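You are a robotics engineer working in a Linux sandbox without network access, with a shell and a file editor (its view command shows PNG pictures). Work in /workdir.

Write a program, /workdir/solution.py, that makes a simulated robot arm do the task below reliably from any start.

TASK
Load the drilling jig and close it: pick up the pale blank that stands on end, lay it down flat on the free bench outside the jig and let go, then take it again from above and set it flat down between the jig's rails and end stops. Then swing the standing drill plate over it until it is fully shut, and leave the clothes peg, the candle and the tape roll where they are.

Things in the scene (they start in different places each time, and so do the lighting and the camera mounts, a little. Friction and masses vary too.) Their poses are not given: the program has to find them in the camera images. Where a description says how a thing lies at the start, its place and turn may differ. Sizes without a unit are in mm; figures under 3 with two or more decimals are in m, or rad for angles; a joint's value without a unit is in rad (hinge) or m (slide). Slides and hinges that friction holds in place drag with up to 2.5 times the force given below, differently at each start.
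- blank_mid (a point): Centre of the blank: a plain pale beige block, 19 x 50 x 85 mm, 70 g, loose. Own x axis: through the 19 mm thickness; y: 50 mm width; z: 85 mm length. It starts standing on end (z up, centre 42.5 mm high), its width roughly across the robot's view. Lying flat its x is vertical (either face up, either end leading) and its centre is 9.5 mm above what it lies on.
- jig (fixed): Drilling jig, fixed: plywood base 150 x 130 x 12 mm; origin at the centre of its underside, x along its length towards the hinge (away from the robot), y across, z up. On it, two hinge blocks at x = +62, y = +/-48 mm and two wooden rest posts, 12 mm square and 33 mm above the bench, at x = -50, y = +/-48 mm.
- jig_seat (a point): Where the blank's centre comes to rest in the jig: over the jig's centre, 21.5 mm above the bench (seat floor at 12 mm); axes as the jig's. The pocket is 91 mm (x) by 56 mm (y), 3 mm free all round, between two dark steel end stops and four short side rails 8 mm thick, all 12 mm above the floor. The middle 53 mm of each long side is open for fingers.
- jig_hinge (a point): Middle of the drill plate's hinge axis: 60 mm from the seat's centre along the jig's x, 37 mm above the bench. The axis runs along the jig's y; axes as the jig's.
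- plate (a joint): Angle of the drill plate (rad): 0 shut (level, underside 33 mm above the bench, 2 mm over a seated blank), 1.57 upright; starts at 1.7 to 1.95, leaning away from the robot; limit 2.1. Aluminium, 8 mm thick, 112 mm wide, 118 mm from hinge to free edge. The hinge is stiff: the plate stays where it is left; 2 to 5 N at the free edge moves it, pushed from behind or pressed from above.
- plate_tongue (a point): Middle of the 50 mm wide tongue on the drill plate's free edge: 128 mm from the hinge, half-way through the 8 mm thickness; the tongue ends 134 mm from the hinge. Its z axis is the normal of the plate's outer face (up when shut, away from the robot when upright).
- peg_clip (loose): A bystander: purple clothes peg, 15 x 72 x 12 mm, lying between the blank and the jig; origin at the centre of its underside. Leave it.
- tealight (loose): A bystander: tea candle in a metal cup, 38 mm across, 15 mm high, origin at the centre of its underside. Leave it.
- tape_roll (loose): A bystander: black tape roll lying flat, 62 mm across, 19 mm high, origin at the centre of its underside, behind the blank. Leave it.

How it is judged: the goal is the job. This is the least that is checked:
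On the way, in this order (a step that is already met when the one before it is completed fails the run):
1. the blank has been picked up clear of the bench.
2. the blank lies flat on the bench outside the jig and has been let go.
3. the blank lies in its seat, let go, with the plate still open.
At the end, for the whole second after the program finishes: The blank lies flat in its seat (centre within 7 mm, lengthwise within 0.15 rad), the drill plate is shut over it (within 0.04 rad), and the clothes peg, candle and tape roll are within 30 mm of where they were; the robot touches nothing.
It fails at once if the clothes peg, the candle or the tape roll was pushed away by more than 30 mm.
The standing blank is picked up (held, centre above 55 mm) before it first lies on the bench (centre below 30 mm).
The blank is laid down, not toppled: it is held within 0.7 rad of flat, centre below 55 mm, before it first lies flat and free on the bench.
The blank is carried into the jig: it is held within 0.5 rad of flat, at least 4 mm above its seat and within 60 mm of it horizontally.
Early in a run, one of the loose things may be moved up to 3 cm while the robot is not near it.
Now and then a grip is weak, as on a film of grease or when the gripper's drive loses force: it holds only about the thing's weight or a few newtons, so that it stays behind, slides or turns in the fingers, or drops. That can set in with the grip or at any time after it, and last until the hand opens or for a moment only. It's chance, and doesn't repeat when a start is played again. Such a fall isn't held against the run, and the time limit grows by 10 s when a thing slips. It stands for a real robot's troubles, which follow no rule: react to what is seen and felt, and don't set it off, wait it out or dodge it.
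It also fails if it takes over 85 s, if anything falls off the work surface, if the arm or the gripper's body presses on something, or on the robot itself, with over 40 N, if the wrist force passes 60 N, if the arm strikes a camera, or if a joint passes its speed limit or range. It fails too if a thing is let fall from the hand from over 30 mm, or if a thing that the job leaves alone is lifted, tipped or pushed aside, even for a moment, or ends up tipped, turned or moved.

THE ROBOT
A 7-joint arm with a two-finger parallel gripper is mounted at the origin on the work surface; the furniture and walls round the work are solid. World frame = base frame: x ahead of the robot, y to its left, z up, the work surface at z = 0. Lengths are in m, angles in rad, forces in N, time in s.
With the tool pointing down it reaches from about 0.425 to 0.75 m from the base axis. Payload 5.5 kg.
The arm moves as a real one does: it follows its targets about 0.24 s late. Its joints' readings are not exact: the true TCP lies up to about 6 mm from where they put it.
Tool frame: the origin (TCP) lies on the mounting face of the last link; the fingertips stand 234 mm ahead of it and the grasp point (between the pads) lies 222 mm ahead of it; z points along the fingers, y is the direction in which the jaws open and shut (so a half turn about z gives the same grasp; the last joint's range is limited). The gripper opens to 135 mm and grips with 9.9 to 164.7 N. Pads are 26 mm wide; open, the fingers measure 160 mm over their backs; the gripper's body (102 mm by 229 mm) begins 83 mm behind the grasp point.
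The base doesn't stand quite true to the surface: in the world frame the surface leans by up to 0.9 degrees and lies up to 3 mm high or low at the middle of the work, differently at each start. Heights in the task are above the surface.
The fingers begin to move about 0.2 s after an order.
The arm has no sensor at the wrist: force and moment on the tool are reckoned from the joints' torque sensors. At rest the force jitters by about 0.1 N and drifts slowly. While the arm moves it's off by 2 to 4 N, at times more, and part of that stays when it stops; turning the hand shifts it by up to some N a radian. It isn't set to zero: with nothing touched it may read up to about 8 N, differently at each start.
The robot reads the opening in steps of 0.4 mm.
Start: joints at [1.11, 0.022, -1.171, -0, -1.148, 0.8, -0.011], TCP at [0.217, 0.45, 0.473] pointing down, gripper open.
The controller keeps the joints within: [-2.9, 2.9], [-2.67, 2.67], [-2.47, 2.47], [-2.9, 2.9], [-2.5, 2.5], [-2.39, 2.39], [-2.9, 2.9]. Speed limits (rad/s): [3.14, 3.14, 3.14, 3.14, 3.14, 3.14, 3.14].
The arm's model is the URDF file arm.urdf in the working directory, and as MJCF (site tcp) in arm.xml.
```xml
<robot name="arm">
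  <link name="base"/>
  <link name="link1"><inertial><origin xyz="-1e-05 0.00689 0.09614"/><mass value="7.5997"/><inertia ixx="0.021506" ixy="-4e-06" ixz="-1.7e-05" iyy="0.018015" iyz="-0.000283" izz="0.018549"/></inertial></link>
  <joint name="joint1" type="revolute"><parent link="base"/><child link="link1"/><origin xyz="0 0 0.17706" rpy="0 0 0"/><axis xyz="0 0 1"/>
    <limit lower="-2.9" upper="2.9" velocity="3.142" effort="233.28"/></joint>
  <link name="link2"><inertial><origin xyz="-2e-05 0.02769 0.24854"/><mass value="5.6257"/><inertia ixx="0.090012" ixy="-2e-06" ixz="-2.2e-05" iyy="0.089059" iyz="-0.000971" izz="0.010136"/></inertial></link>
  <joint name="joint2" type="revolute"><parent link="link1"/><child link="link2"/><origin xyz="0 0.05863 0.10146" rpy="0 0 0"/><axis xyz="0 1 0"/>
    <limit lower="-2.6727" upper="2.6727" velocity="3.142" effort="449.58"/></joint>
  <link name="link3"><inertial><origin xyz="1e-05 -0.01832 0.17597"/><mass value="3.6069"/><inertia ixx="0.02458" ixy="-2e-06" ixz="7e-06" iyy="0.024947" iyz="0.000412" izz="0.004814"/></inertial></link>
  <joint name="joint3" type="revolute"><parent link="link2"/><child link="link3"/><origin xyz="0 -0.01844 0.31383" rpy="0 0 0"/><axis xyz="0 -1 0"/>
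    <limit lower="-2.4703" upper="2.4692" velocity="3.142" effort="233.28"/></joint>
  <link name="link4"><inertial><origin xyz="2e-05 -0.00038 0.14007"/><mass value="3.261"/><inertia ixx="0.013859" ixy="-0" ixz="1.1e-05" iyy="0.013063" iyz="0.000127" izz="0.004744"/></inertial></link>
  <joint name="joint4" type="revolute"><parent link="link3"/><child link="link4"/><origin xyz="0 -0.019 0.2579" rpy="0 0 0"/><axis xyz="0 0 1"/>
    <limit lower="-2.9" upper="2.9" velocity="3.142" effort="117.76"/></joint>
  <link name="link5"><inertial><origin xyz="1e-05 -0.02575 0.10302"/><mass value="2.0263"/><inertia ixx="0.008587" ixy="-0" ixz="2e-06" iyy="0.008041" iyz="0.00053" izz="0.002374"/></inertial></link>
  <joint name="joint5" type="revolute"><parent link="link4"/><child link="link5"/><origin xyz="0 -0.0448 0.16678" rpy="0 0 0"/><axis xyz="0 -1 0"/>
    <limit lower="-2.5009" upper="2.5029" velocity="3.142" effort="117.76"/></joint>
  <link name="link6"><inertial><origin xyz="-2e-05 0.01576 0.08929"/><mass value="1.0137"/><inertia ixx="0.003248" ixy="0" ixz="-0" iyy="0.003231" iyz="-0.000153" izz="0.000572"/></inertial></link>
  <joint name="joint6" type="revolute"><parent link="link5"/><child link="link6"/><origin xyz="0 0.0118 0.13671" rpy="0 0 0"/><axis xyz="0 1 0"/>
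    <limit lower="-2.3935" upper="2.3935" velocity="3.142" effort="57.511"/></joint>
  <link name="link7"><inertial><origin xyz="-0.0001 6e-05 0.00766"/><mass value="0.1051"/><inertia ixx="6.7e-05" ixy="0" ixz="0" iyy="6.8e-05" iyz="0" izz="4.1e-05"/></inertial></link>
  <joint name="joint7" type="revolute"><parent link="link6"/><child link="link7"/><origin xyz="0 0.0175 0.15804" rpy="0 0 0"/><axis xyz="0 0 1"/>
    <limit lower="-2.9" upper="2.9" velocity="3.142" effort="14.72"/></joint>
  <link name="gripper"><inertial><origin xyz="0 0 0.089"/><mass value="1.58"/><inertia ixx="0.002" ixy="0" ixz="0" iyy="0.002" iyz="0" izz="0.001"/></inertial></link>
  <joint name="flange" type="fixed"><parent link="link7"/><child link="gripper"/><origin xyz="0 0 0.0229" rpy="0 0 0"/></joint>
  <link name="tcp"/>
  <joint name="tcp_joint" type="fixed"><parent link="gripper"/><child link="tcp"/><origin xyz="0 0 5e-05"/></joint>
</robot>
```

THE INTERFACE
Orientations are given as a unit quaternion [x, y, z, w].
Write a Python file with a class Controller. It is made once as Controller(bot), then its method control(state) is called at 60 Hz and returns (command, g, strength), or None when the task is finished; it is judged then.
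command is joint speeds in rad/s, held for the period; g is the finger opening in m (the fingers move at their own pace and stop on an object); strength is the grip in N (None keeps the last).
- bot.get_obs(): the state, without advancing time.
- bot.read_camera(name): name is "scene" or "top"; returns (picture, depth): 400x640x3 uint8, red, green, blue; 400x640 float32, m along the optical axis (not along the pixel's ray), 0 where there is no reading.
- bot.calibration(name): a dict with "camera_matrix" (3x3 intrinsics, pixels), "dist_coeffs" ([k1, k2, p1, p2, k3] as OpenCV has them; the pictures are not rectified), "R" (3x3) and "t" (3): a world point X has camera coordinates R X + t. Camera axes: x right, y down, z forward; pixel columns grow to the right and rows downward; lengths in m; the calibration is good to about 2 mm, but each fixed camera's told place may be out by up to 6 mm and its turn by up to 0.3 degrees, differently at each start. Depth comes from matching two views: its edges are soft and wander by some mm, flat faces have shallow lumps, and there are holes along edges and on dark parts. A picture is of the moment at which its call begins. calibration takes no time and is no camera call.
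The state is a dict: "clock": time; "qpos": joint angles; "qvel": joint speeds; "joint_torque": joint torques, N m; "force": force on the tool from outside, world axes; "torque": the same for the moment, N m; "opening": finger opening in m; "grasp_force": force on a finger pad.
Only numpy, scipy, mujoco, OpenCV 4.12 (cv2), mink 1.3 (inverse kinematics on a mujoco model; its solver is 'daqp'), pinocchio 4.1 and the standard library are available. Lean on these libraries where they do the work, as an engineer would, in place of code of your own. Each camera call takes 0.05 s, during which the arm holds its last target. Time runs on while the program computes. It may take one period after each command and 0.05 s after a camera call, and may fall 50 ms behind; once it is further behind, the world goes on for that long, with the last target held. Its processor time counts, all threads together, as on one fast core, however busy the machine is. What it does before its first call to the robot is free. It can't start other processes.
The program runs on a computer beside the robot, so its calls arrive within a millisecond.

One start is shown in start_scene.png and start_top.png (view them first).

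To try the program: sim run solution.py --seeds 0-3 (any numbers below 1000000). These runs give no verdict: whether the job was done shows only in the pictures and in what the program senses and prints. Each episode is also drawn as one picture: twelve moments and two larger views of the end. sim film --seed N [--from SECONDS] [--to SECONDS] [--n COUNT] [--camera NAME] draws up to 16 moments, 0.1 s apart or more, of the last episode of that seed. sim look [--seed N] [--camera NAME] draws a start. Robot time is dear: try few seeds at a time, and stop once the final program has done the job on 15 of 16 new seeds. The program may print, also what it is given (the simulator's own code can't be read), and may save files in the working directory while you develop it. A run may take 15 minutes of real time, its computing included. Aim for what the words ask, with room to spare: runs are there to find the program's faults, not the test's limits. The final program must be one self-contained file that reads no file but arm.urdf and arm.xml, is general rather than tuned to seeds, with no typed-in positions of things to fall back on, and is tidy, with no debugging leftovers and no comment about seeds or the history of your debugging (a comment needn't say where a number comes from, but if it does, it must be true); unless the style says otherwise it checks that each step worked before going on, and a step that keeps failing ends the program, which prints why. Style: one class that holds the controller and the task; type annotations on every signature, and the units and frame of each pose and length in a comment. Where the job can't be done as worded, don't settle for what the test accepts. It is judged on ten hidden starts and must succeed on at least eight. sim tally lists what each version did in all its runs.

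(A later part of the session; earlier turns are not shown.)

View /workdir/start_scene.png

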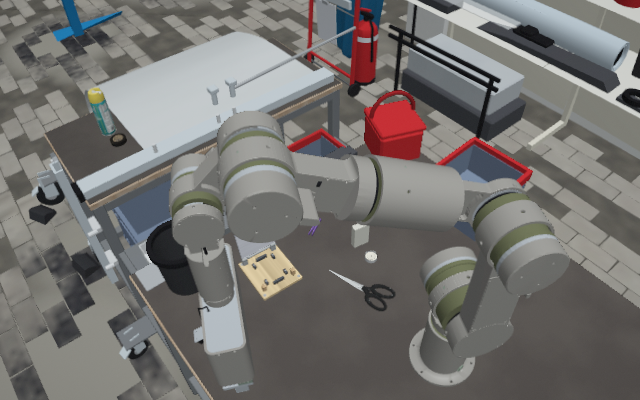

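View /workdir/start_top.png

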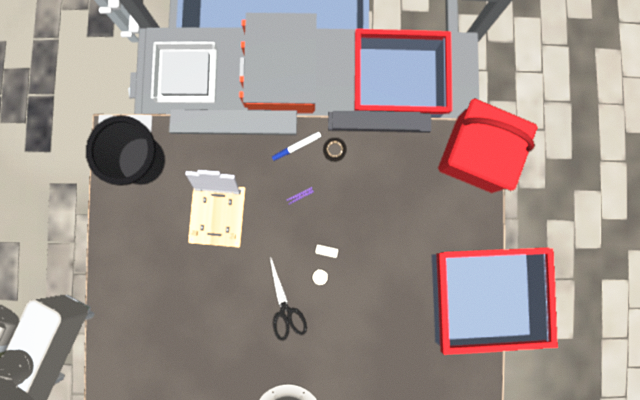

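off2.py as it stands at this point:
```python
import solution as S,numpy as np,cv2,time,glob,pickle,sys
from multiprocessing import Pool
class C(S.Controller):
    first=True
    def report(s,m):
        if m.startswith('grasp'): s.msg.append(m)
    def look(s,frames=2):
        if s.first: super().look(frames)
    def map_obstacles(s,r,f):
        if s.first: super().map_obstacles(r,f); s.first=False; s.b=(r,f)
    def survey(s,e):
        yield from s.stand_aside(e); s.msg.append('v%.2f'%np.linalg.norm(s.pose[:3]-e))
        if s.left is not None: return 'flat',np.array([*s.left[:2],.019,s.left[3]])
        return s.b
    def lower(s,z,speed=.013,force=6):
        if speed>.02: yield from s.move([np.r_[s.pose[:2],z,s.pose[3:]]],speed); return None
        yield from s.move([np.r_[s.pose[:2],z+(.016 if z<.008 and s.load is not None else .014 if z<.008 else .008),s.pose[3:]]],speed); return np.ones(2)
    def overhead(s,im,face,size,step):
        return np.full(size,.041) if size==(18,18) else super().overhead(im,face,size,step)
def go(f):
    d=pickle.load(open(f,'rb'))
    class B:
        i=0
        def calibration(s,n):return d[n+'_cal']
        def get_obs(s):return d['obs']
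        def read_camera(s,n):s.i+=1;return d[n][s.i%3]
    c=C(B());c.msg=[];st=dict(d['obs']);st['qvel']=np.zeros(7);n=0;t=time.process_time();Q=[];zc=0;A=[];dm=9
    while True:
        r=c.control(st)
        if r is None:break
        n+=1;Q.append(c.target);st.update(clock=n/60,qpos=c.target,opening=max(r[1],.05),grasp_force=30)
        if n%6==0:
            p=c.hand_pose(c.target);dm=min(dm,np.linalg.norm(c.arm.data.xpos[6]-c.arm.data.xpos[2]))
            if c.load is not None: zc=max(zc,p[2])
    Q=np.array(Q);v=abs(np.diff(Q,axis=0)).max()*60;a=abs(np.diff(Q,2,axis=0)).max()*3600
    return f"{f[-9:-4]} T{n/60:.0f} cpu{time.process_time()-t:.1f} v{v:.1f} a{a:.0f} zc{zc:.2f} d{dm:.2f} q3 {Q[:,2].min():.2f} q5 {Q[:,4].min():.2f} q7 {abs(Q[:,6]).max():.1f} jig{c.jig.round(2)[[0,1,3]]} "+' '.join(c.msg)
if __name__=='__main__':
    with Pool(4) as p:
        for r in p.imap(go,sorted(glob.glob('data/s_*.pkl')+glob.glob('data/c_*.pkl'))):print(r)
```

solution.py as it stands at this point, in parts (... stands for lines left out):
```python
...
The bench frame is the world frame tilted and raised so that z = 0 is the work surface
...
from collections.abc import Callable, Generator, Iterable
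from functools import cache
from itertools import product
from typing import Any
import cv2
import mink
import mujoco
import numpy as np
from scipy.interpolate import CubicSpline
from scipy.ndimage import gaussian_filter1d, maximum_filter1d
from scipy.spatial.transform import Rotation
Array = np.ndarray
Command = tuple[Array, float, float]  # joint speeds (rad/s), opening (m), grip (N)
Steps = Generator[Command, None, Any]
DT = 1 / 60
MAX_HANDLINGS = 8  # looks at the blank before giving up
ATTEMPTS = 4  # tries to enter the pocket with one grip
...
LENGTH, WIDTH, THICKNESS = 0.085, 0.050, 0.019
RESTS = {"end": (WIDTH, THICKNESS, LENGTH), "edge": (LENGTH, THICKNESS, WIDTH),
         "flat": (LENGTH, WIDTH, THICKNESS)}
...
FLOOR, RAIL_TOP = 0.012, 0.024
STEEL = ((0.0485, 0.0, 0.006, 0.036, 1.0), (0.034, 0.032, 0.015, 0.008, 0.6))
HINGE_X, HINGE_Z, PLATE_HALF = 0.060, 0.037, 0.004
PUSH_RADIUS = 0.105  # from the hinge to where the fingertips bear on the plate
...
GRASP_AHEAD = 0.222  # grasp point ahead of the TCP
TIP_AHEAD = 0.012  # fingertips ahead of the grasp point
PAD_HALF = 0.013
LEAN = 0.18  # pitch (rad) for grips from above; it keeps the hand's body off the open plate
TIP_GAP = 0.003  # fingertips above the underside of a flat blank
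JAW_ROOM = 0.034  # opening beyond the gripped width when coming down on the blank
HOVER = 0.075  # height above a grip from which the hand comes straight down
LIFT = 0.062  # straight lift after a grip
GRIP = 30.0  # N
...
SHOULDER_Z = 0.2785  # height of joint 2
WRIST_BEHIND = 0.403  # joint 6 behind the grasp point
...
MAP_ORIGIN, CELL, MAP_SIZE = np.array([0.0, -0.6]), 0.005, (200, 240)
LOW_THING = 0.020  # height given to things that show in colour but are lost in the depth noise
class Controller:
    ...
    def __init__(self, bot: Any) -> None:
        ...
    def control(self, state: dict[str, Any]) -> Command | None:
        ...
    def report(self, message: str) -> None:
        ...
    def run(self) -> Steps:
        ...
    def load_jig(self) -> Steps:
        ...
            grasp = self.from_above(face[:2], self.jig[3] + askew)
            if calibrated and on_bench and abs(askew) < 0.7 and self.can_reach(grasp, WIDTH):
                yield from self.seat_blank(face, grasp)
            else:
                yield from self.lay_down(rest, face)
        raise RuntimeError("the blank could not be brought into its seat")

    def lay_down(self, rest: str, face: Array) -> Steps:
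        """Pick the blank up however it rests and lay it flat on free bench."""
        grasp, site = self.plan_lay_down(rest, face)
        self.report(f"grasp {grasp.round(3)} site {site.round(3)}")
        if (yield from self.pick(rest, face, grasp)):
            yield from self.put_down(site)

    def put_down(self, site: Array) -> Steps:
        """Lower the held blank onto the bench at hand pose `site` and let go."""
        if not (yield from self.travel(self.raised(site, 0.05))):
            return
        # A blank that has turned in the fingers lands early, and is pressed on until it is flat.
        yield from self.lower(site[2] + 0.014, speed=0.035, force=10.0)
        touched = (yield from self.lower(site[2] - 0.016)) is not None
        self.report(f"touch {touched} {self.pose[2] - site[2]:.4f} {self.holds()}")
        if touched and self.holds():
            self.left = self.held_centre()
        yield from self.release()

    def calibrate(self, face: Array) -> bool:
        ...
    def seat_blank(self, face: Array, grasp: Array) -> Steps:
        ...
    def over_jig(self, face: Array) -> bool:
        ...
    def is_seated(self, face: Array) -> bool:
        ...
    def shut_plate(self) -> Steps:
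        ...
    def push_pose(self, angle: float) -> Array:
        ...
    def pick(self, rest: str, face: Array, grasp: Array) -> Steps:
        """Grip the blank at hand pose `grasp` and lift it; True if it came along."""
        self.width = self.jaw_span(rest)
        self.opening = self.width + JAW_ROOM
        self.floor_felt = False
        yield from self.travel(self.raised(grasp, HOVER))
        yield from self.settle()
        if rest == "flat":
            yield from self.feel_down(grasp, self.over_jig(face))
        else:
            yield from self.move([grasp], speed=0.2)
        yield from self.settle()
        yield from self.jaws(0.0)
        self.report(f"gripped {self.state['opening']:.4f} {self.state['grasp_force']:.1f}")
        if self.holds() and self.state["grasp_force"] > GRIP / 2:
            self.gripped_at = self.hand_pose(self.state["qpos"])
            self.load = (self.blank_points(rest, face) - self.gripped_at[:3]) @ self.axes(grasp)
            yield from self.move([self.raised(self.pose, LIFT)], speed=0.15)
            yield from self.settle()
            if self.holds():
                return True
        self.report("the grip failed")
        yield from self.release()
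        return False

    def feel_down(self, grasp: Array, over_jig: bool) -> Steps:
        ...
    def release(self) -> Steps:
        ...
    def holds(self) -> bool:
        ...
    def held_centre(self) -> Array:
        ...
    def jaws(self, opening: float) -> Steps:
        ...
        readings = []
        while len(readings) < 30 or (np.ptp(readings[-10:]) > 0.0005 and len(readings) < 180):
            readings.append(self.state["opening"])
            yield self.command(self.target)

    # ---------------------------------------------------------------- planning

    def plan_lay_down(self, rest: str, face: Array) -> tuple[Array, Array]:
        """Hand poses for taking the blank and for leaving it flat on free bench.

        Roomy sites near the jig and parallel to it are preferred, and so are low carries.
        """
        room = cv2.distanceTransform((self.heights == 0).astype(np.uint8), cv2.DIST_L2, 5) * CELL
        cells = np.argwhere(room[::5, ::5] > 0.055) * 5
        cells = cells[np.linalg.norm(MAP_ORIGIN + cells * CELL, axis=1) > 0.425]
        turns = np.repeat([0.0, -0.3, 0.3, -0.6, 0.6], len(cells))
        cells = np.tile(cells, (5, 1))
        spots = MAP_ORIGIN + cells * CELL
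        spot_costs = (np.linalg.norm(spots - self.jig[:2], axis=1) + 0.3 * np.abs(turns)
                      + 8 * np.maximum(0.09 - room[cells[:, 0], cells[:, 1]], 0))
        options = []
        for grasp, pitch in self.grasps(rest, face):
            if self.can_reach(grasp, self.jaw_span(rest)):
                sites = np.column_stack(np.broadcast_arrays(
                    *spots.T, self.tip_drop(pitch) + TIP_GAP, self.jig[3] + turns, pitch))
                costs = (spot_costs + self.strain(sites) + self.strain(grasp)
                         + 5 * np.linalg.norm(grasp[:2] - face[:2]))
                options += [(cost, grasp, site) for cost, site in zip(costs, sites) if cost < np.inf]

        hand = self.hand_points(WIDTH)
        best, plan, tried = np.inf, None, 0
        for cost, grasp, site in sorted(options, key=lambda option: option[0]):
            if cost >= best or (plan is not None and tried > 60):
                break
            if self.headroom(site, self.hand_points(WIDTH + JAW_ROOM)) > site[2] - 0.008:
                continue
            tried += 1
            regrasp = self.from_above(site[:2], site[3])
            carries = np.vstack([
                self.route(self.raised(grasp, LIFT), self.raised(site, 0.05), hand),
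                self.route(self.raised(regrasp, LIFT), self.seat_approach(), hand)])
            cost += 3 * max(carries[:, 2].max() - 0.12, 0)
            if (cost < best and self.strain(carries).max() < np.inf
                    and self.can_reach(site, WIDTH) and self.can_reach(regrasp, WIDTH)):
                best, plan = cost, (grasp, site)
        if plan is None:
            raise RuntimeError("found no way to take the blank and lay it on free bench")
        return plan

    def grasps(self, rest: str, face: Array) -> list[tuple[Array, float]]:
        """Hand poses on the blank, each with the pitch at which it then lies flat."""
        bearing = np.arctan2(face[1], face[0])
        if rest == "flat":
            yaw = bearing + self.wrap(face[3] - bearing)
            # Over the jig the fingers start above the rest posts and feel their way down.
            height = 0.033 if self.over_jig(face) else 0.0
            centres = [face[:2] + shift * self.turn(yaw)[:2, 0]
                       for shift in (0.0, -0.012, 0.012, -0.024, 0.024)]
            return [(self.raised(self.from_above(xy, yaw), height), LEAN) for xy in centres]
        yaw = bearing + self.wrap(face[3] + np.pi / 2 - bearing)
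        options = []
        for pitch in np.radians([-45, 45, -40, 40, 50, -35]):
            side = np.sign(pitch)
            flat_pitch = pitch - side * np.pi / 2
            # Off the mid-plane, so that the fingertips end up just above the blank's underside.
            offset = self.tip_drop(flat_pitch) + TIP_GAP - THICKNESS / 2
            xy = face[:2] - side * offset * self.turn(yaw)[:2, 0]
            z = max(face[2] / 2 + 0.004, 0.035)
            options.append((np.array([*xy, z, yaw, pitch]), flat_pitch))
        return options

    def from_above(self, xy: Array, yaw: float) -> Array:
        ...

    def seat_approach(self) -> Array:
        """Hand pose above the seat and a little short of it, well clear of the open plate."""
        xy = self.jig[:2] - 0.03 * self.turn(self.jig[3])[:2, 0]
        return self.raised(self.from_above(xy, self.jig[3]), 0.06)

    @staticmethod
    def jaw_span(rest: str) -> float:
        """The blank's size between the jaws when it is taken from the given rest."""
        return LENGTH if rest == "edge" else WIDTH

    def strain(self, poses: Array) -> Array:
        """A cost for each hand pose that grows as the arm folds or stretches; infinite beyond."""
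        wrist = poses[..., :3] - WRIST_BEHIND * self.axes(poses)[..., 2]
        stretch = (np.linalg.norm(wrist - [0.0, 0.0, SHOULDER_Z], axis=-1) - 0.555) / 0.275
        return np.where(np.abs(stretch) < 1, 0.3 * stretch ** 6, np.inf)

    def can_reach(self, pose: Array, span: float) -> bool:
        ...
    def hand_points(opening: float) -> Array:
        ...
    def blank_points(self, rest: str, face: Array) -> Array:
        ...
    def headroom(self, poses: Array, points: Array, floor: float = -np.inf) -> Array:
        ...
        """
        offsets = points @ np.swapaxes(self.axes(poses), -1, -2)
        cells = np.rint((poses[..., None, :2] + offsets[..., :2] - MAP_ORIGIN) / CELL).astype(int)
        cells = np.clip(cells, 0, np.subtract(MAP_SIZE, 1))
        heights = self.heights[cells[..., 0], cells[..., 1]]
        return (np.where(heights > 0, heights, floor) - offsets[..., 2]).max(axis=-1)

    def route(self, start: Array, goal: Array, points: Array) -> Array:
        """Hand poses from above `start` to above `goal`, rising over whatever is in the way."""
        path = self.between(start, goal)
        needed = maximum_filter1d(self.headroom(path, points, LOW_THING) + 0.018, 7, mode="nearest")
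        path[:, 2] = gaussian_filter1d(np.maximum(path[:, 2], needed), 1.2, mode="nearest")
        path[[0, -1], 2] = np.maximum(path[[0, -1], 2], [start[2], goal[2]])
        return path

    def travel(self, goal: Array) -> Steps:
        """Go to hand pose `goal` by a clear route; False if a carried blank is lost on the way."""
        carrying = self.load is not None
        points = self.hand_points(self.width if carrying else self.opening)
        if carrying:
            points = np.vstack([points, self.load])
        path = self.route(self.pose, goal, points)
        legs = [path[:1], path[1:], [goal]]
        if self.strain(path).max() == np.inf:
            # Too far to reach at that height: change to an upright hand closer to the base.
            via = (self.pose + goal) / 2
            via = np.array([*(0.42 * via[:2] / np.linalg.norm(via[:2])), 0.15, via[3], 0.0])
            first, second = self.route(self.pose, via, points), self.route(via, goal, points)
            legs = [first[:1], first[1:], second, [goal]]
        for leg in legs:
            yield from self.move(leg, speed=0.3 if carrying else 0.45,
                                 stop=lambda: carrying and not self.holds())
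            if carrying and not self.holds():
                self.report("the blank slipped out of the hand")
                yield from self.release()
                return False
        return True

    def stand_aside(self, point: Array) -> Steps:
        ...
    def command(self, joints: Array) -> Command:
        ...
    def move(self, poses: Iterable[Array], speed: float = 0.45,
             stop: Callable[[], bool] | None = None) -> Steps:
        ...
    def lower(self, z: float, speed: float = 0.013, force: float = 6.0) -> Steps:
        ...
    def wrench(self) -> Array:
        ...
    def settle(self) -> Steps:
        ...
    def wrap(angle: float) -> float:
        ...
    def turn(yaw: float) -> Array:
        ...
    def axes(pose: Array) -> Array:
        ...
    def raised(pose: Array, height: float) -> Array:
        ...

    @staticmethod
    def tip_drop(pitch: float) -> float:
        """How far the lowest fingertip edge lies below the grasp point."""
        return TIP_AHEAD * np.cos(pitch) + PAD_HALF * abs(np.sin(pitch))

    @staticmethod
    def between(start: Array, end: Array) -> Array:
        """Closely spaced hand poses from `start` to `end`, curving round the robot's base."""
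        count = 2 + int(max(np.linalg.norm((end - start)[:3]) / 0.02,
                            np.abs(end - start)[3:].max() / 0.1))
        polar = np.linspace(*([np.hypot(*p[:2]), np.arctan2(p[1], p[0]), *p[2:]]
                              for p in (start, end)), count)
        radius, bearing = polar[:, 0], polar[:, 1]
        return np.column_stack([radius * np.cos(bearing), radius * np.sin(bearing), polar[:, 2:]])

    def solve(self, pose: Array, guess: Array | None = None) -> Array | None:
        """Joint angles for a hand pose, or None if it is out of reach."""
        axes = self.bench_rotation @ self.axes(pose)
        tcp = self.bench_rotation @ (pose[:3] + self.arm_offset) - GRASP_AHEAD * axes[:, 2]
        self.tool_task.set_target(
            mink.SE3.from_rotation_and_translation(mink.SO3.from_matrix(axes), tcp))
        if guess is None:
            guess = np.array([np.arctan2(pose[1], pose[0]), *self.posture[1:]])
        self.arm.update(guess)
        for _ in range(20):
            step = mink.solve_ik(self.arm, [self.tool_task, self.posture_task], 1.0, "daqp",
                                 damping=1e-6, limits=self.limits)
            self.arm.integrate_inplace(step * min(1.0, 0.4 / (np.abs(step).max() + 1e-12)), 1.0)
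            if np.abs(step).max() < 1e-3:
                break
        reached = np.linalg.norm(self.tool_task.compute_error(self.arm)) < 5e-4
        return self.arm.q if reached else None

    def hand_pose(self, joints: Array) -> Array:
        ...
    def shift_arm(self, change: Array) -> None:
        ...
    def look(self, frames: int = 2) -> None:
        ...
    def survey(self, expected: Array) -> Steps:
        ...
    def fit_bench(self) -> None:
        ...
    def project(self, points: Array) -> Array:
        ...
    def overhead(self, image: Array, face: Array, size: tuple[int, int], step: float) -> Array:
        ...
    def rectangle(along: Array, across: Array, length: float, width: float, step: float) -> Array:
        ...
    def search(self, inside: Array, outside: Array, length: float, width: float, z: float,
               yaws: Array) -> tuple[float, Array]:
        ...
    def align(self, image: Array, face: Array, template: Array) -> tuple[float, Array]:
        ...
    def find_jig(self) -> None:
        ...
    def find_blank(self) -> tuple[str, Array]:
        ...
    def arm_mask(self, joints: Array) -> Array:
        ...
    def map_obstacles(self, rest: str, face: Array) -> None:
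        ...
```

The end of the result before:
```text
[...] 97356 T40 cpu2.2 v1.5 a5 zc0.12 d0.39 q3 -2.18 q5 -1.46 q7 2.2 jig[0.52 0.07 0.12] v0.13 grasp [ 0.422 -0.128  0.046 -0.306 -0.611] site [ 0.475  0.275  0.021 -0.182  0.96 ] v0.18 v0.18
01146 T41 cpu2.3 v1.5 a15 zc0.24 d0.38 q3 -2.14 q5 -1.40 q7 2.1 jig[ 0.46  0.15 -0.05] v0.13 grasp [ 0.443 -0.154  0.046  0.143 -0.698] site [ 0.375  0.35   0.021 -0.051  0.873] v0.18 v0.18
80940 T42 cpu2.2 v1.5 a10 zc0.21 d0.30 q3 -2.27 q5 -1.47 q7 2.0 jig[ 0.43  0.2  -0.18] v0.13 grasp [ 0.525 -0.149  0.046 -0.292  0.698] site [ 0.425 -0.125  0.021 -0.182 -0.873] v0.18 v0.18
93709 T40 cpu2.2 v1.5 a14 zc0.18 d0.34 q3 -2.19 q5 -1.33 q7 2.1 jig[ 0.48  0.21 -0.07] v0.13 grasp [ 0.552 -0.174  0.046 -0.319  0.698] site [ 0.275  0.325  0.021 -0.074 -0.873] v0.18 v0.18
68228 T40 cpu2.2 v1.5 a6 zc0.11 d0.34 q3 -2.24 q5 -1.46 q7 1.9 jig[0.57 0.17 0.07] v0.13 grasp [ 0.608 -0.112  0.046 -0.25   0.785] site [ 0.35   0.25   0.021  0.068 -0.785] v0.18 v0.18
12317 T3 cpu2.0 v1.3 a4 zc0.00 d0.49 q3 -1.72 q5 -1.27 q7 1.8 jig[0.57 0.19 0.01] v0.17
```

```bash
cd /workdir; cat > dbg.py <<'E'
from off2 import *
o=[]
for k in sys.argv[1:]:
    f=glob.glob(f'data/s_*{k}.pkl')[0];d=pickle.load(open(f,'rb'))
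    class B:
        i=0
        def calibration(s,n):return d[n+'_cal']
        def get_obs(s):return d['obs']
        def read_camera(s,n):s.i+=1;return d[n][s.i%3]
    c=C(B());c.look(3);c.fit_bench();c.find_jig();r,fa=c.find_blank();c.map_obstacles(r,fa);print(r,fa)
    for g,p in c.grasps(r,fa):print(g.round(2),c.strain(np.array([g,c.raised(g,.075)])).round(2),c.headroom(g,c.hand_points(.084)).round(3),c.can_reach(g,.05))
    h=cv2.applyColorMap(np.clip(np.sqrt(c.heights/.25)*255,0,255).astype(np.uint8),cv2.COLORMAP_TURBO)
    cv2.circle(h,tuple(((fa[:2]-S.MAP_ORIGIN)/S.CELL).astype(int)[::-1].tolist()),3,(255,255,255))
    o.append(cv2.resize(h[::-1,::-1],None,fx=2,fy=2))
cv2.imwrite('pics/m.png',np.hstack(o))
E
python3 dbg.py 42324 49958 70135 12317
```

View /workdir/pics/m.png

```text
end [ 0.4798611  -0.04711977  0.085       1.7670336 ]
[ 0.49 -0.04  0.05  0.2  -0.79] [0.07 0.09] 0.135 False
[ 0.47 -0.05  0.05  0.2   0.79] [inf inf] 0.004 False
[ 0.49 -0.04  0.05  0.2  -0.7 ] [0.04 0.05] 0.128 False
[ 0.47 -0.05  0.05  0.2   0.7 ] [ inf 0.29] 0.001 False
[ 0.47 -0.05  0.05  0.2   0.87] [inf inf] 0.007 False
[ 0.49 -0.04  0.05  0.2  -0.61] [0.02 0.03] 0.133 False
end [ 0.51625005 -0.27031202  0.085       1.68303835]
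[ 0.53 -0.27  0.05  0.11 -0.79] [inf inf] 0.127 False
[ 0.51 -0.27  0.05  0.11  0.79] [0.02 0.01] 0.11 False
[ 0.53 -0.27  0.05  0.11 -0.7 ] [0.26  inf] 0.119 False
[ 0.51 -0.27  0.05  0.11  0.7 ] [0.01 0.  ] 0.102 False
[ 0.51 -0.27  0.05  0.11  0.87] [0.03 0.02] 0.119 False
[ 0.53 -0.27  0.05  0.11 -0.61] [0.15 0.21] 0.111 False
end [ 0.38555297 -0.24360106  0.085       1.41937779]
[ 0.4  -0.25  0.05 -0.15 -0.79] [0.03 0.04] 0.053 False
[ 0.37 -0.24  0.05 -0.15  0.79] [inf inf] 0.113 False
[ 0.4  -0.25  0.05 -0.15 -0.7 ] [0.01 0.02] 0.051 False
[ 0.37 -0.24  0.05 -0.15  0.7 ] [inf inf] 0.105 False
[ 0.37 -0.24  0.05 -0.15  0.87] [inf inf] 0.121 False
[ 0.4  -0.25  0.05 -0.15 -0.61] [0.   0.01] 0.055 False
end [ 0.47711235 -0.3278265   0.085       1.79367128]
[ 0.49 -0.33  0.05  0.22 -0.79] [0.2  0.24] 0.13 False
[ 0.47 -0.33  0.05  0.22  0.79] [0. 0.] 0.113 False
[ 0.49 -0.33  0.05  0.22 -0.7 ] [0.12 0.16] 0.122 False
[ 0.47 -0.33  0.05  0.22  0.7 ] [0. 0.] 0.105 False
[ 0.47 -0.33  0.05  0.22  0.87] [0. 0.] 0.121 False
[ 0.49 -0.33  0.05  0.22 -0.61] [0.07 0.1 ] 0.111 False
```

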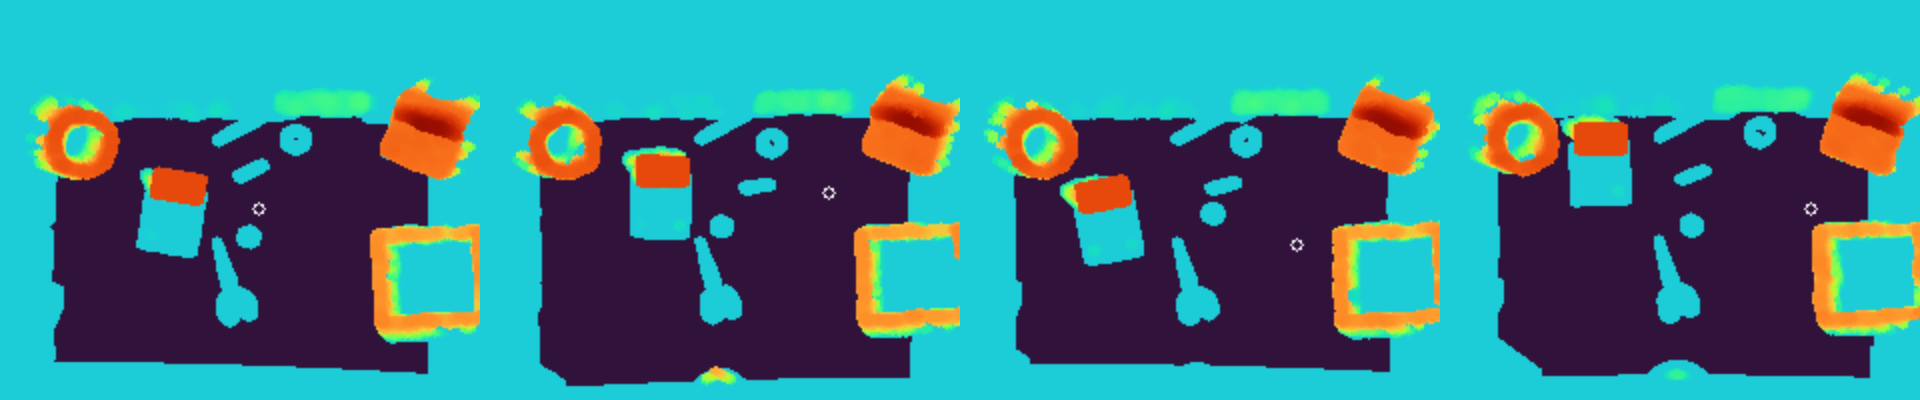

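```bash
cd /workdir; python3 - <<'E'
s=open('solution.py').read()
def rep(a,b):
    global s
    assert s.count(a)==1,a
    s=s.replace(a,b)
def block(a,b,new):
    global s
    i=s.index(a);j=s.index(b,i);s=s[:i]+new+s[j:]
block("    def lay_down(","    def put_down(",'''    def lay_down(self, rest: str, face: Array) -> Steps:
        """Lay the blank flat on free bench, or if it is hemmed in, first move it into the open."""
        plan = self.plan_lay_down(rest, face) or self.plan_move_out(rest, face)
        if plan is None:
            raise RuntimeError("found no way to take the blank and lay it on free bench")
        grasp, site = plan
        self.report(f"grasp {grasp.round(3)} site {site.round(3)}")
        if (yield from self.pick(rest, face, grasp)):
            yield from self.put_down(site)

''')
block("    def plan_lay_down(","        options = []\n        for grasp, pitch",'''    def free_spots(self) -> tuple[Array, Array]:
        """Places (x, y) within reach that have room for the blank, and a cost for being cramped."""
        room = cv2.distanceTransform((self.heights == 0).astype(np.uint8), cv2.DIST_L2, 5) * CELL
        cells = np.argwhere(room[::5, ::5] > 0.055) * 5
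        cells = cells[np.linalg.norm(MAP_ORIGIN + cells * CELL, axis=1) > 0.425]
        return MAP_ORIGIN + cells * CELL, 8 * np.maximum(0.09 - room[tuple(cells.T)], 0)

    def plan_lay_down(self, rest: str, face: Array) -> tuple[Array, Array] | None:
        """Hand poses for taking the blank and for leaving it flat on free bench.

        Roomy sites near the jig and parallel to it are preferred, and so are low carries.
        """
        spots, cramped = self.free_spots()
        turns = np.repeat([0.0, -0.3, 0.3, -0.6, 0.6], len(spots))
        spots, cramped = np.tile(spots, (5, 1)), np.tile(cramped, 5)
        spot_costs = np.linalg.norm(spots - self.jig[:2], axis=1) + 0.3 * np.abs(turns) + cramped
''')
rep("self.can_reach(grasp, self.jaw_span(rest))","self.can_reach(grasp, self.jaw_span(rest, face, grasp))")
rep("+ 5 * np.linalg.norm(grasp[:2] - face[:2]))","+ 5 * np.linalg.norm(grasp[:2] - face[:2]) + 0.5 * abs(pitch))")
rep('''        if plan is None:
            raise RuntimeError("found no way to take the blank and lay it on free bench")
        return plan

    def grasps''','''        return plan

    def plan_move_out(self, rest: str, face: Array) -> tuple[Array, Array] | None:
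        """Hand poses for taking the upright blank from above and standing it where it can be turned."""
        if rest == "flat":
            return None
        spots, cramped = self.free_spots()
        spots = spots[np.argsort(np.linalg.norm(spots - face[:2], axis=1) + cramped)]
        bearing = np.arctan2(face[1], face[0])
        for quarter, pitch in product((np.pi / 2, 0.0), (0.0, -0.25, 0.25)):
            yaw = bearing + self.wrap(face[3] + quarter - bearing)
            grasp = np.array([*face[:2], face[2] - 0.016, yaw, pitch])
            span = self.jaw_span(rest, face, grasp)
            if not self.can_reach(grasp, span):
                continue
            for spot in spots:
                moved = np.array([*spot, face[2], np.arctan2(spot[1], spot[0]) + np.pi / 2])
                site = np.array([*spot, grasp[2], yaw + self.wrap(moved[3] - face[3]), pitch])
                ways = sum(self.can_reach(pose, RESTS[rest][0] + 0.02)
                           for pose, _ in self.grasps(rest, moved))
                if ways >= 3 and self.can_reach(site, span):
                    return grasp, site
        return None

    def grasps''')
block("    def jaw_span(","    def strain(",'''    def jaw_span(rest: str, face: Array, grasp: Array) -> float:
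        """The blank's size between the jaws of a hand at pose `grasp`."""
        length, width, _ = RESTS[rest]
        return length if abs(np.sin(grasp[3] - face[3])) > 0.7 else width

''')
rep("self.width = self.jaw_span(rest)","self.width = self.jaw_span(rest, face, grasp)")
block("    def route(","    def travel(",'''    def route(self, start: Array, goal: Array, points: Array) -> Array:
        """Hand poses from above `start` to above `goal`, past or over whatever is in the way."""
        paths = []
        for swing in (0.0, 0.06, 0.12, 0.18):
            path = self.between(start, goal, swing)
            needed = self.headroom(path, points, LOW_THING) + 0.018
            needed = np.maximum(path[:, 2], maximum_filter1d(needed, 7, mode="nearest"))
            path[:, 2] = gaussian_filter1d(needed, 1.2, mode="nearest")
            path[[0, -1], 2] = np.maximum(path[[0, -1], 2], [start[2], goal[2]])
            climb = path[:, 2].max() - max(start[2], goal[2])
            if self.strain(path).max() == np.inf:
                climb += 1.0
            if climb < 0.02:
                return path
            paths.append((climb + 0.1 * swing, path))
        return min(paths, key=lambda option: option[0])[1]

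''')
block("        legs = [path[:1], path[1:], [goal]]","            yield from self.move(leg",'''        for leg in (path[:1], path[1:], [goal]):
''')
block("    def between(","    def solve(",'''    def between(start: Array, end: Array, swing: float = 0.0) -> Array:
        """Closely spaced hand poses that curve round the robot's base, `swing` closer half-way."""
        count = 2 + int(max((np.linalg.norm((end - start)[:3]) + swing) / 0.02,
                            np.abs(end - start)[3:].max() / 0.1))
        polar = np.linspace(*([np.hypot(*p[:2]), np.arctan2(p[1], p[0]), *p[2:]]
                              for p in (start, end)), count)
        radius, bearing = polar[:, 0] - swing * np.sin(np.linspace(0, np.pi, count)), polar[:, 1]
        return np.column_stack([radius * np.cos(bearing), radius * np.sin(bearing), polar[:, 2:]])

''')
rep("tried > 60","tried > 40")
open('solution.py','w').write(s)
s=open('off2.py').read()
rep("        if s.left is not None: return","        if s.left is not None and s.left[2]>.03: return 'end',np.array([*s.left[:2],.085,s.left[3]+(np.pi/2 if s.width>.03 else 0)])\n        if s.left is not None: return")
rep("(.016 if z<.008 and s.load is not None else .014 if z<.008 else .008)","(.016 if s.load is not None and np.hypot(*(s.pose[:2]-s.jig[:2]))>.02 else .014 if z<.008 else .008)")
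open('off2.py','w').write(s)
E
OMP_NUM_THREADS=1 OPENBLAS_NUM_THREADS=1 python3 off2.py
```

```text
71844 T41 cpu2.3 v1.5 a5 zc0.12 d0.36 q3 -2.24 q5 -1.32 q7 2.0 jig[0.52 0.09 0.06] v0.14 grasp [ 0.493 -0.14   0.046 -0.258 -0.698] site [0.45  0.35  0.021 0.064 0.873] v0.18 v0.18
72330 T41 cpu2.2 v1.5 a10 zc0.11 d0.37 q3 -2.30 q5 -1.64 q7 2.3 jig[0.57 0.21 0.23] v0.13 grasp [ 0.504 -0.211  0.046 -0.501 -0.611] site [0.45  0.375 0.021 0.227 0.96 ] v0.18 v0.18
72950 T39 cpu2.2 v1.5 a10 zc0.11 d0.38 q3 -2.15 q5 -1.43 q7 2.3 jig[ 0.53  0.22 -0.16] v0.13 grasp [ 0.523 -0.187  0.046 -0.586 -0.611] site [ 0.35   0.3    0.021 -0.159  0.96 ] v0.18 v0.18
73727 T41 cpu2.3 v1.5 a9 zc0.11 d0.23 q3 -2.28 q5 -1.81 q7 2.0 jig[ 0.55  0.17 -0.2 ] v0.14 grasp [ 0.498 -0.068  0.046  0.452  0.873] site [ 0.375  0.2    0.021 -0.196 -0.698] v0.18 v0.18
57919 T41 cpu2.2 v1.5 a5 zc0.12 d0.36 q3 -2.24 q5 -1.32 q7 2.0 jig[0.52 0.09 0.06] v0.14 grasp [ 0.493 -0.14   0.046 -0.258 -0.698] site [0.45  0.35  0.021 0.064 0.873] v0.18 v0.18
79707 T39 cpu2.1 v1.5 a10 zc0.11 d0.38 q3 -2.15 q5 -1.43 q7 2.3 jig[ 0.53  0.22 -0.16] v0.13 grasp [ 0.523 -0.187  0.046 -0.586 -0.611] site [ 0.35   0.3    0.021 -0.159  0.96 ] v0.18 v0.18
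89427 T39 cpu2.1 v1.5 a7 zc0.12 d0.36 q3 -2.10 q5 -1.46 q7 2.2 jig[ 0.4   0.24 -0.07] v0.13 grasp [ 0.43  -0.11   0.046 -0.086 -0.785] site [ 0.25   0.35   0.021 -0.075  0.785] v0.18 v0.18
42324 T51 cpu2.3 v1.5 a7 zc0.13 d0.39 q3 -2.05 q5 -1.39 q7 2.1 jig[ 0.45  0.17 -0.17] v0.18 grasp [ 0.48  -0.047  0.069  0.196  0.   ] site [ 0.475 -0.125  0.069 -0.257  0.   ] v0.17 grasp [ 0.486 -0.128  0.046 -0.257 -0.698] site [ 0.425  0.35   0.021 -0.169  0.873] v0.18 v0.18
13333 T42 cpu2.2 v1.5 a9 zc0.11 d0.25 q3 -2.27 q5 -1.59 q7 2.0 jig[ 0.5  0.2 -0.1] v0.13 grasp [ 0.51  -0.154  0.046  0.321  0.873] site [ 0.325  0.275  0.021 -0.095 -0.698] v0.18 v0.18
49958 T53 cpu2.3 v1.5 a9 zc0.13 d0.33 q3 -2.21 q5 -1.47 q7 1.9 jig[ 0.48  0.14 -0.03] v0.13 grasp [ 0.516 -0.27   0.069  0.112  0.   ] site [ 0.55  -0.275  0.069 -0.464  0.   ] v0.15 grasp [ 0.54  -0.27   0.046 -0.464  0.785] site [ 0.325  0.275  0.021 -0.029 -0.785] v0.18 v0.18
24558 T40 cpu2.2 v1.6 a6 zc0.11 d0.39 q3 -2.07 q5 -1.44 q7 2.2 jig[0.47 0.23 0.15] v0.13 grasp [ 0.469 -0.236  0.046 -0.444 -0.698] site [ 0.3    0.325  0.021 -0.146  0.873] v0.18 v0.18
99864 T39 cpu2.1 v1.5 a6 zc0.11 d0.31 q3 -2.26 q5 -1.44 q7 1.9 jig[0.51 0.2  0.15] v0.13 grasp [ 0.577 -0.139  0.046 -0.155  0.785] site [ 0.325  0.3    0.021  0.147 -0.785] v0.18 v0.18
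68941 T39 cpu2.2 v1.5 a11 zc0.12 d0.36 q3 -2.12 q5 -1.45 q7 2.3 jig[ 0.42  0.28 -0.12] v0.13 grasp [ 0.517 -0.079  0.046  0.236 -0.698] site [ 0.25   0.35   0.021 -0.123  0.873] v0.18 v0.18
24934 T39 cpu2.2 v1.5 a9 zc0.11 d0.34 q3 -2.12 q5 -1.44 q7 2.2 jig[ 0.37  0.25 -0.19] v0.13 grasp [ 0.472 -0.165  0.046  0.534 -0.785] site [ 0.225  0.375  0.021 -0.188  0.785] v0.18 v0.18
70874 T39 cpu2.1 v1.5 a5 zc0.12 d0.43 q3 -1.98 q5 -1.39 q7 1.9 jig[ 0.48  0.17 -0.13] v0.13 grasp [ 0.43  -0.225  0.046 -0.281 -0.785] site [ 0.45   0.35   0.021 -0.133  0.785] v0.18 v0.18
10598 T39 cpu2.1 v1.5 a5 zc0.11 d0.42 q3 -2.05 q5 -1.42 q7 1.9 jig[ 0.57  0.21 -0.08] v0.13 grasp [ 0.442 -0.149  0.046  0.475 -0.785] site [ 0.425  0.35   0.021 -0.084  0.785] v0.18 v0.18
70135 T52 cpu2.3 v1.5 a5 zc0.13 d0.36 q3 -2.26 q5 -1.43 q7 1.9 jig[0.43 0.22 0.19] v0.13 grasp [ 0.386 -0.244  0.069 -0.151  0.   ] site [ 0.425 -0.2    0.069 -0.44   0.   ] v0.15 grasp [ 0.435 -0.205  0.046 -0.44  -0.785] site [0.35  0.375 0.021 0.191 0.785] v0.18 v0.18
40329 T39 cpu2.1 v1.5 a6 zc0.11 d0.40 q3 -2.14 q5 -1.33 q7 2.1 jig[ 0.54  0.16 -0.05] v0.13 grasp [ 0.429 -0.099  0.046 -0.471 -0.785] site [ 0.425  0.325  0.021 -0.049  0.785] v0.18 v0.18
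97043 T41 cpu2.2 v1.5 a9 zc0.11 d0.27 q3 -2.27 q5 -1.46 q7 2.1 jig[ 0.44  0.26 -0.18] v0.13 grasp [ 0.521 -0.199  0.046 -0.152  0.785] site [ 0.25   0.35   0.021 -0.178 -0.785] v0.18 v0.18
79162 T54 cpu2.3 v1.5 a5 zc0.11 d0.37 q3 -2.18 q5 -1.32 q7 2.2 jig[ 0.52  0.06 -0.03] v0.13 grasp [ 0.466 -0.273  0.046 -0.251 -0.611] site [ 0.5    0.225  0.021 -0.331  0.96 ] v0.18 grasp [ 0.492  0.228  0.017 -0.331  0.18 ] site [ 0.5    0.225  0.017 -0.031  0.18 ] v0.18 v0.18
13296 T39 cpu2.2 v1.5 a5 zc0.11 d0.42 q3 -1.99 q5 -1.42 q7 2.0 jig[ 0.52  0.2  -0.16] v0.13 grasp [ 0.425 -0.206  0.046 -0.275 -0.785] site [ 0.375  0.35   0.021 -0.165  0.785] v0.18 v0.18
66729 T38 cpu2.2 v1.5 a6 zc0.13 d0.43 q3 -1.96 q5 -1.29 q7 2.1 jig[ 0.53  0.22 -0.17] v0.14 grasp [ 0.52  -0.05   0.046 -0.222 -0.698] site [ 0.4    0.375  0.021 -0.171  0.873] v0.18 v0.18
77445 T39 cpu2.1 v1.5 a5 zc0.12 d0.41 q3 -2.14 q5 -1.46 q7 1.9 jig[0.51 0.19 0.04] v0.13 grasp [ 0.417 -0.147  0.046 -0.208 -0.785] site [0.45  0.35  0.021 0.036 0.785] v0.18 v0.18
34776 T41 cpu2.1 v1.5 a9 zc0.11 d0.29 q3 -2.27 q5 -1.44 q7 1.9 jig[ 0.51  0.18 -0.16] v0.13 grasp [ 0.558 -0.213  0.046 -0.087  0.873] site [ 0.35   0.275  0.021 -0.161 -0.698] v0.18 v0.18
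96314 T40 cpu2.1 v1.5 a7 zc0.11 d0.40 q3 -2.05 q5 -1.30 q7 2.0 jig[0.56 0.13 0.09] v0.14 grasp [ 0.526 -0.08   0.046 -0.352 -0.698] site [ 0.475  0.3    0.021 -0.208  0.873] v0.18 v0.18
25095 T43 cpu2.1 v1.5 a12 zc0.11 d0.40 q3 -1.98 q5 -1.47 q7 1.9 jig[ 0.56  0.15 -0.16] v0.13 grasp [ 0.593 -0.291  0.046  0.05   0.785] site [ 0.375  0.2    0.021 -0.156 -0.785] v0.18 v0.18
16920 T41 cpu2.1 v1.5 a7 zc0.11 d0.30 q3 -2.27 q5 -1.45 q7 1.9 jig[0.51 0.1  0.03] v0.18 grasp [ 0.539 -0.089  0.046 -0.199  0.698] site [ 0.3    0.325  0.021  0.031 -0.873] v0.18 v0.18
83012 T39 cpu2.1 v1.5 a6 zc0.13 d0.38 q3 -2.23 q5 -1.38 q7 2.0 jig[ 0.47  0.1  -0.03] v0.17 grasp [ 0.5   -0.125  0.046 -0.732 -0.785] site [ 0.475  0.275  0.021 -0.031  0.785] v0.18 v0.18
97356 T40 cpu2.1 v1.5 a5 zc0.11 d0.39 q3 -2.17 q5 -1.46 q7 1.9 jig[0.52 0.07 0.12] v0.13 grasp [ 0.422 -0.128  0.046 -0.306 -0.785] site [ 0.475  0.25   0.021 -0.182  0.785] v0.18 v0.18
01146 T40 cpu2.1 v1.5 a6 zc0.11 d0.36 q3 -2.14 q5 -1.40 q7 2.1 jig[ 0.46  0.15 -0.05] v0.13 grasp [ 0.443 -0.154  0.046  0.143 -0.785] site [ 0.45   0.325  0.021 -0.051  0.785] v0.18 v0.18
80940 T39 cpu2.1 v1.5 a10 zc0.11 d0.30 q3 -2.27 q5 -1.41 q7 2.1 jig[ 0.43  0.2  -0.18] v0.13 grasp [ 0.525 -0.149  0.046 -0.292  0.698] site [ 0.275  0.35   0.021 -0.182 -0.873] v0.18 v0.18
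93709 T40 cpu2.1 v1.5 a10 zc0.11 d0.34 q3 -2.19 q5 -1.32 q7 2.1 jig[ 0.48  0.21 -0.07] v0.13 grasp [ 0.552 -0.174  0.046 -0.319  0.698] site [ 0.3    0.35   0.021 -0.074 -0.873] v0.18 v0.18
68228 T40 cpu2.2 v1.5 a6 zc0.11 d0.34 q3 -2.24 q5 -1.46 q7 1.9 jig[0.57 0.17 0.07] v0.13 grasp [ 0.608 -0.112  0.046 -0.25   0.785] site [ 0.35   0.25   0.021  0.068 -0.785] v0.18 v0.18
12317 T53 cpu2.3 v1.5 a6 zc0.13 d0.39 q3 -2.20 q5 -1.38 q7 2.1 jig[0.57 0.19 0.01] v0.17 grasp [ 0.477 -0.328  0.069  0.223  0.   ] site [ 0.45  -0.225  0.069 -0.464  0.   ] v0.16 grasp [ 0.46  -0.23   0.046 -0.464 -0.698] site [0.425 0.35  0.021 0.012 0.873] v0.18 v0.18
```

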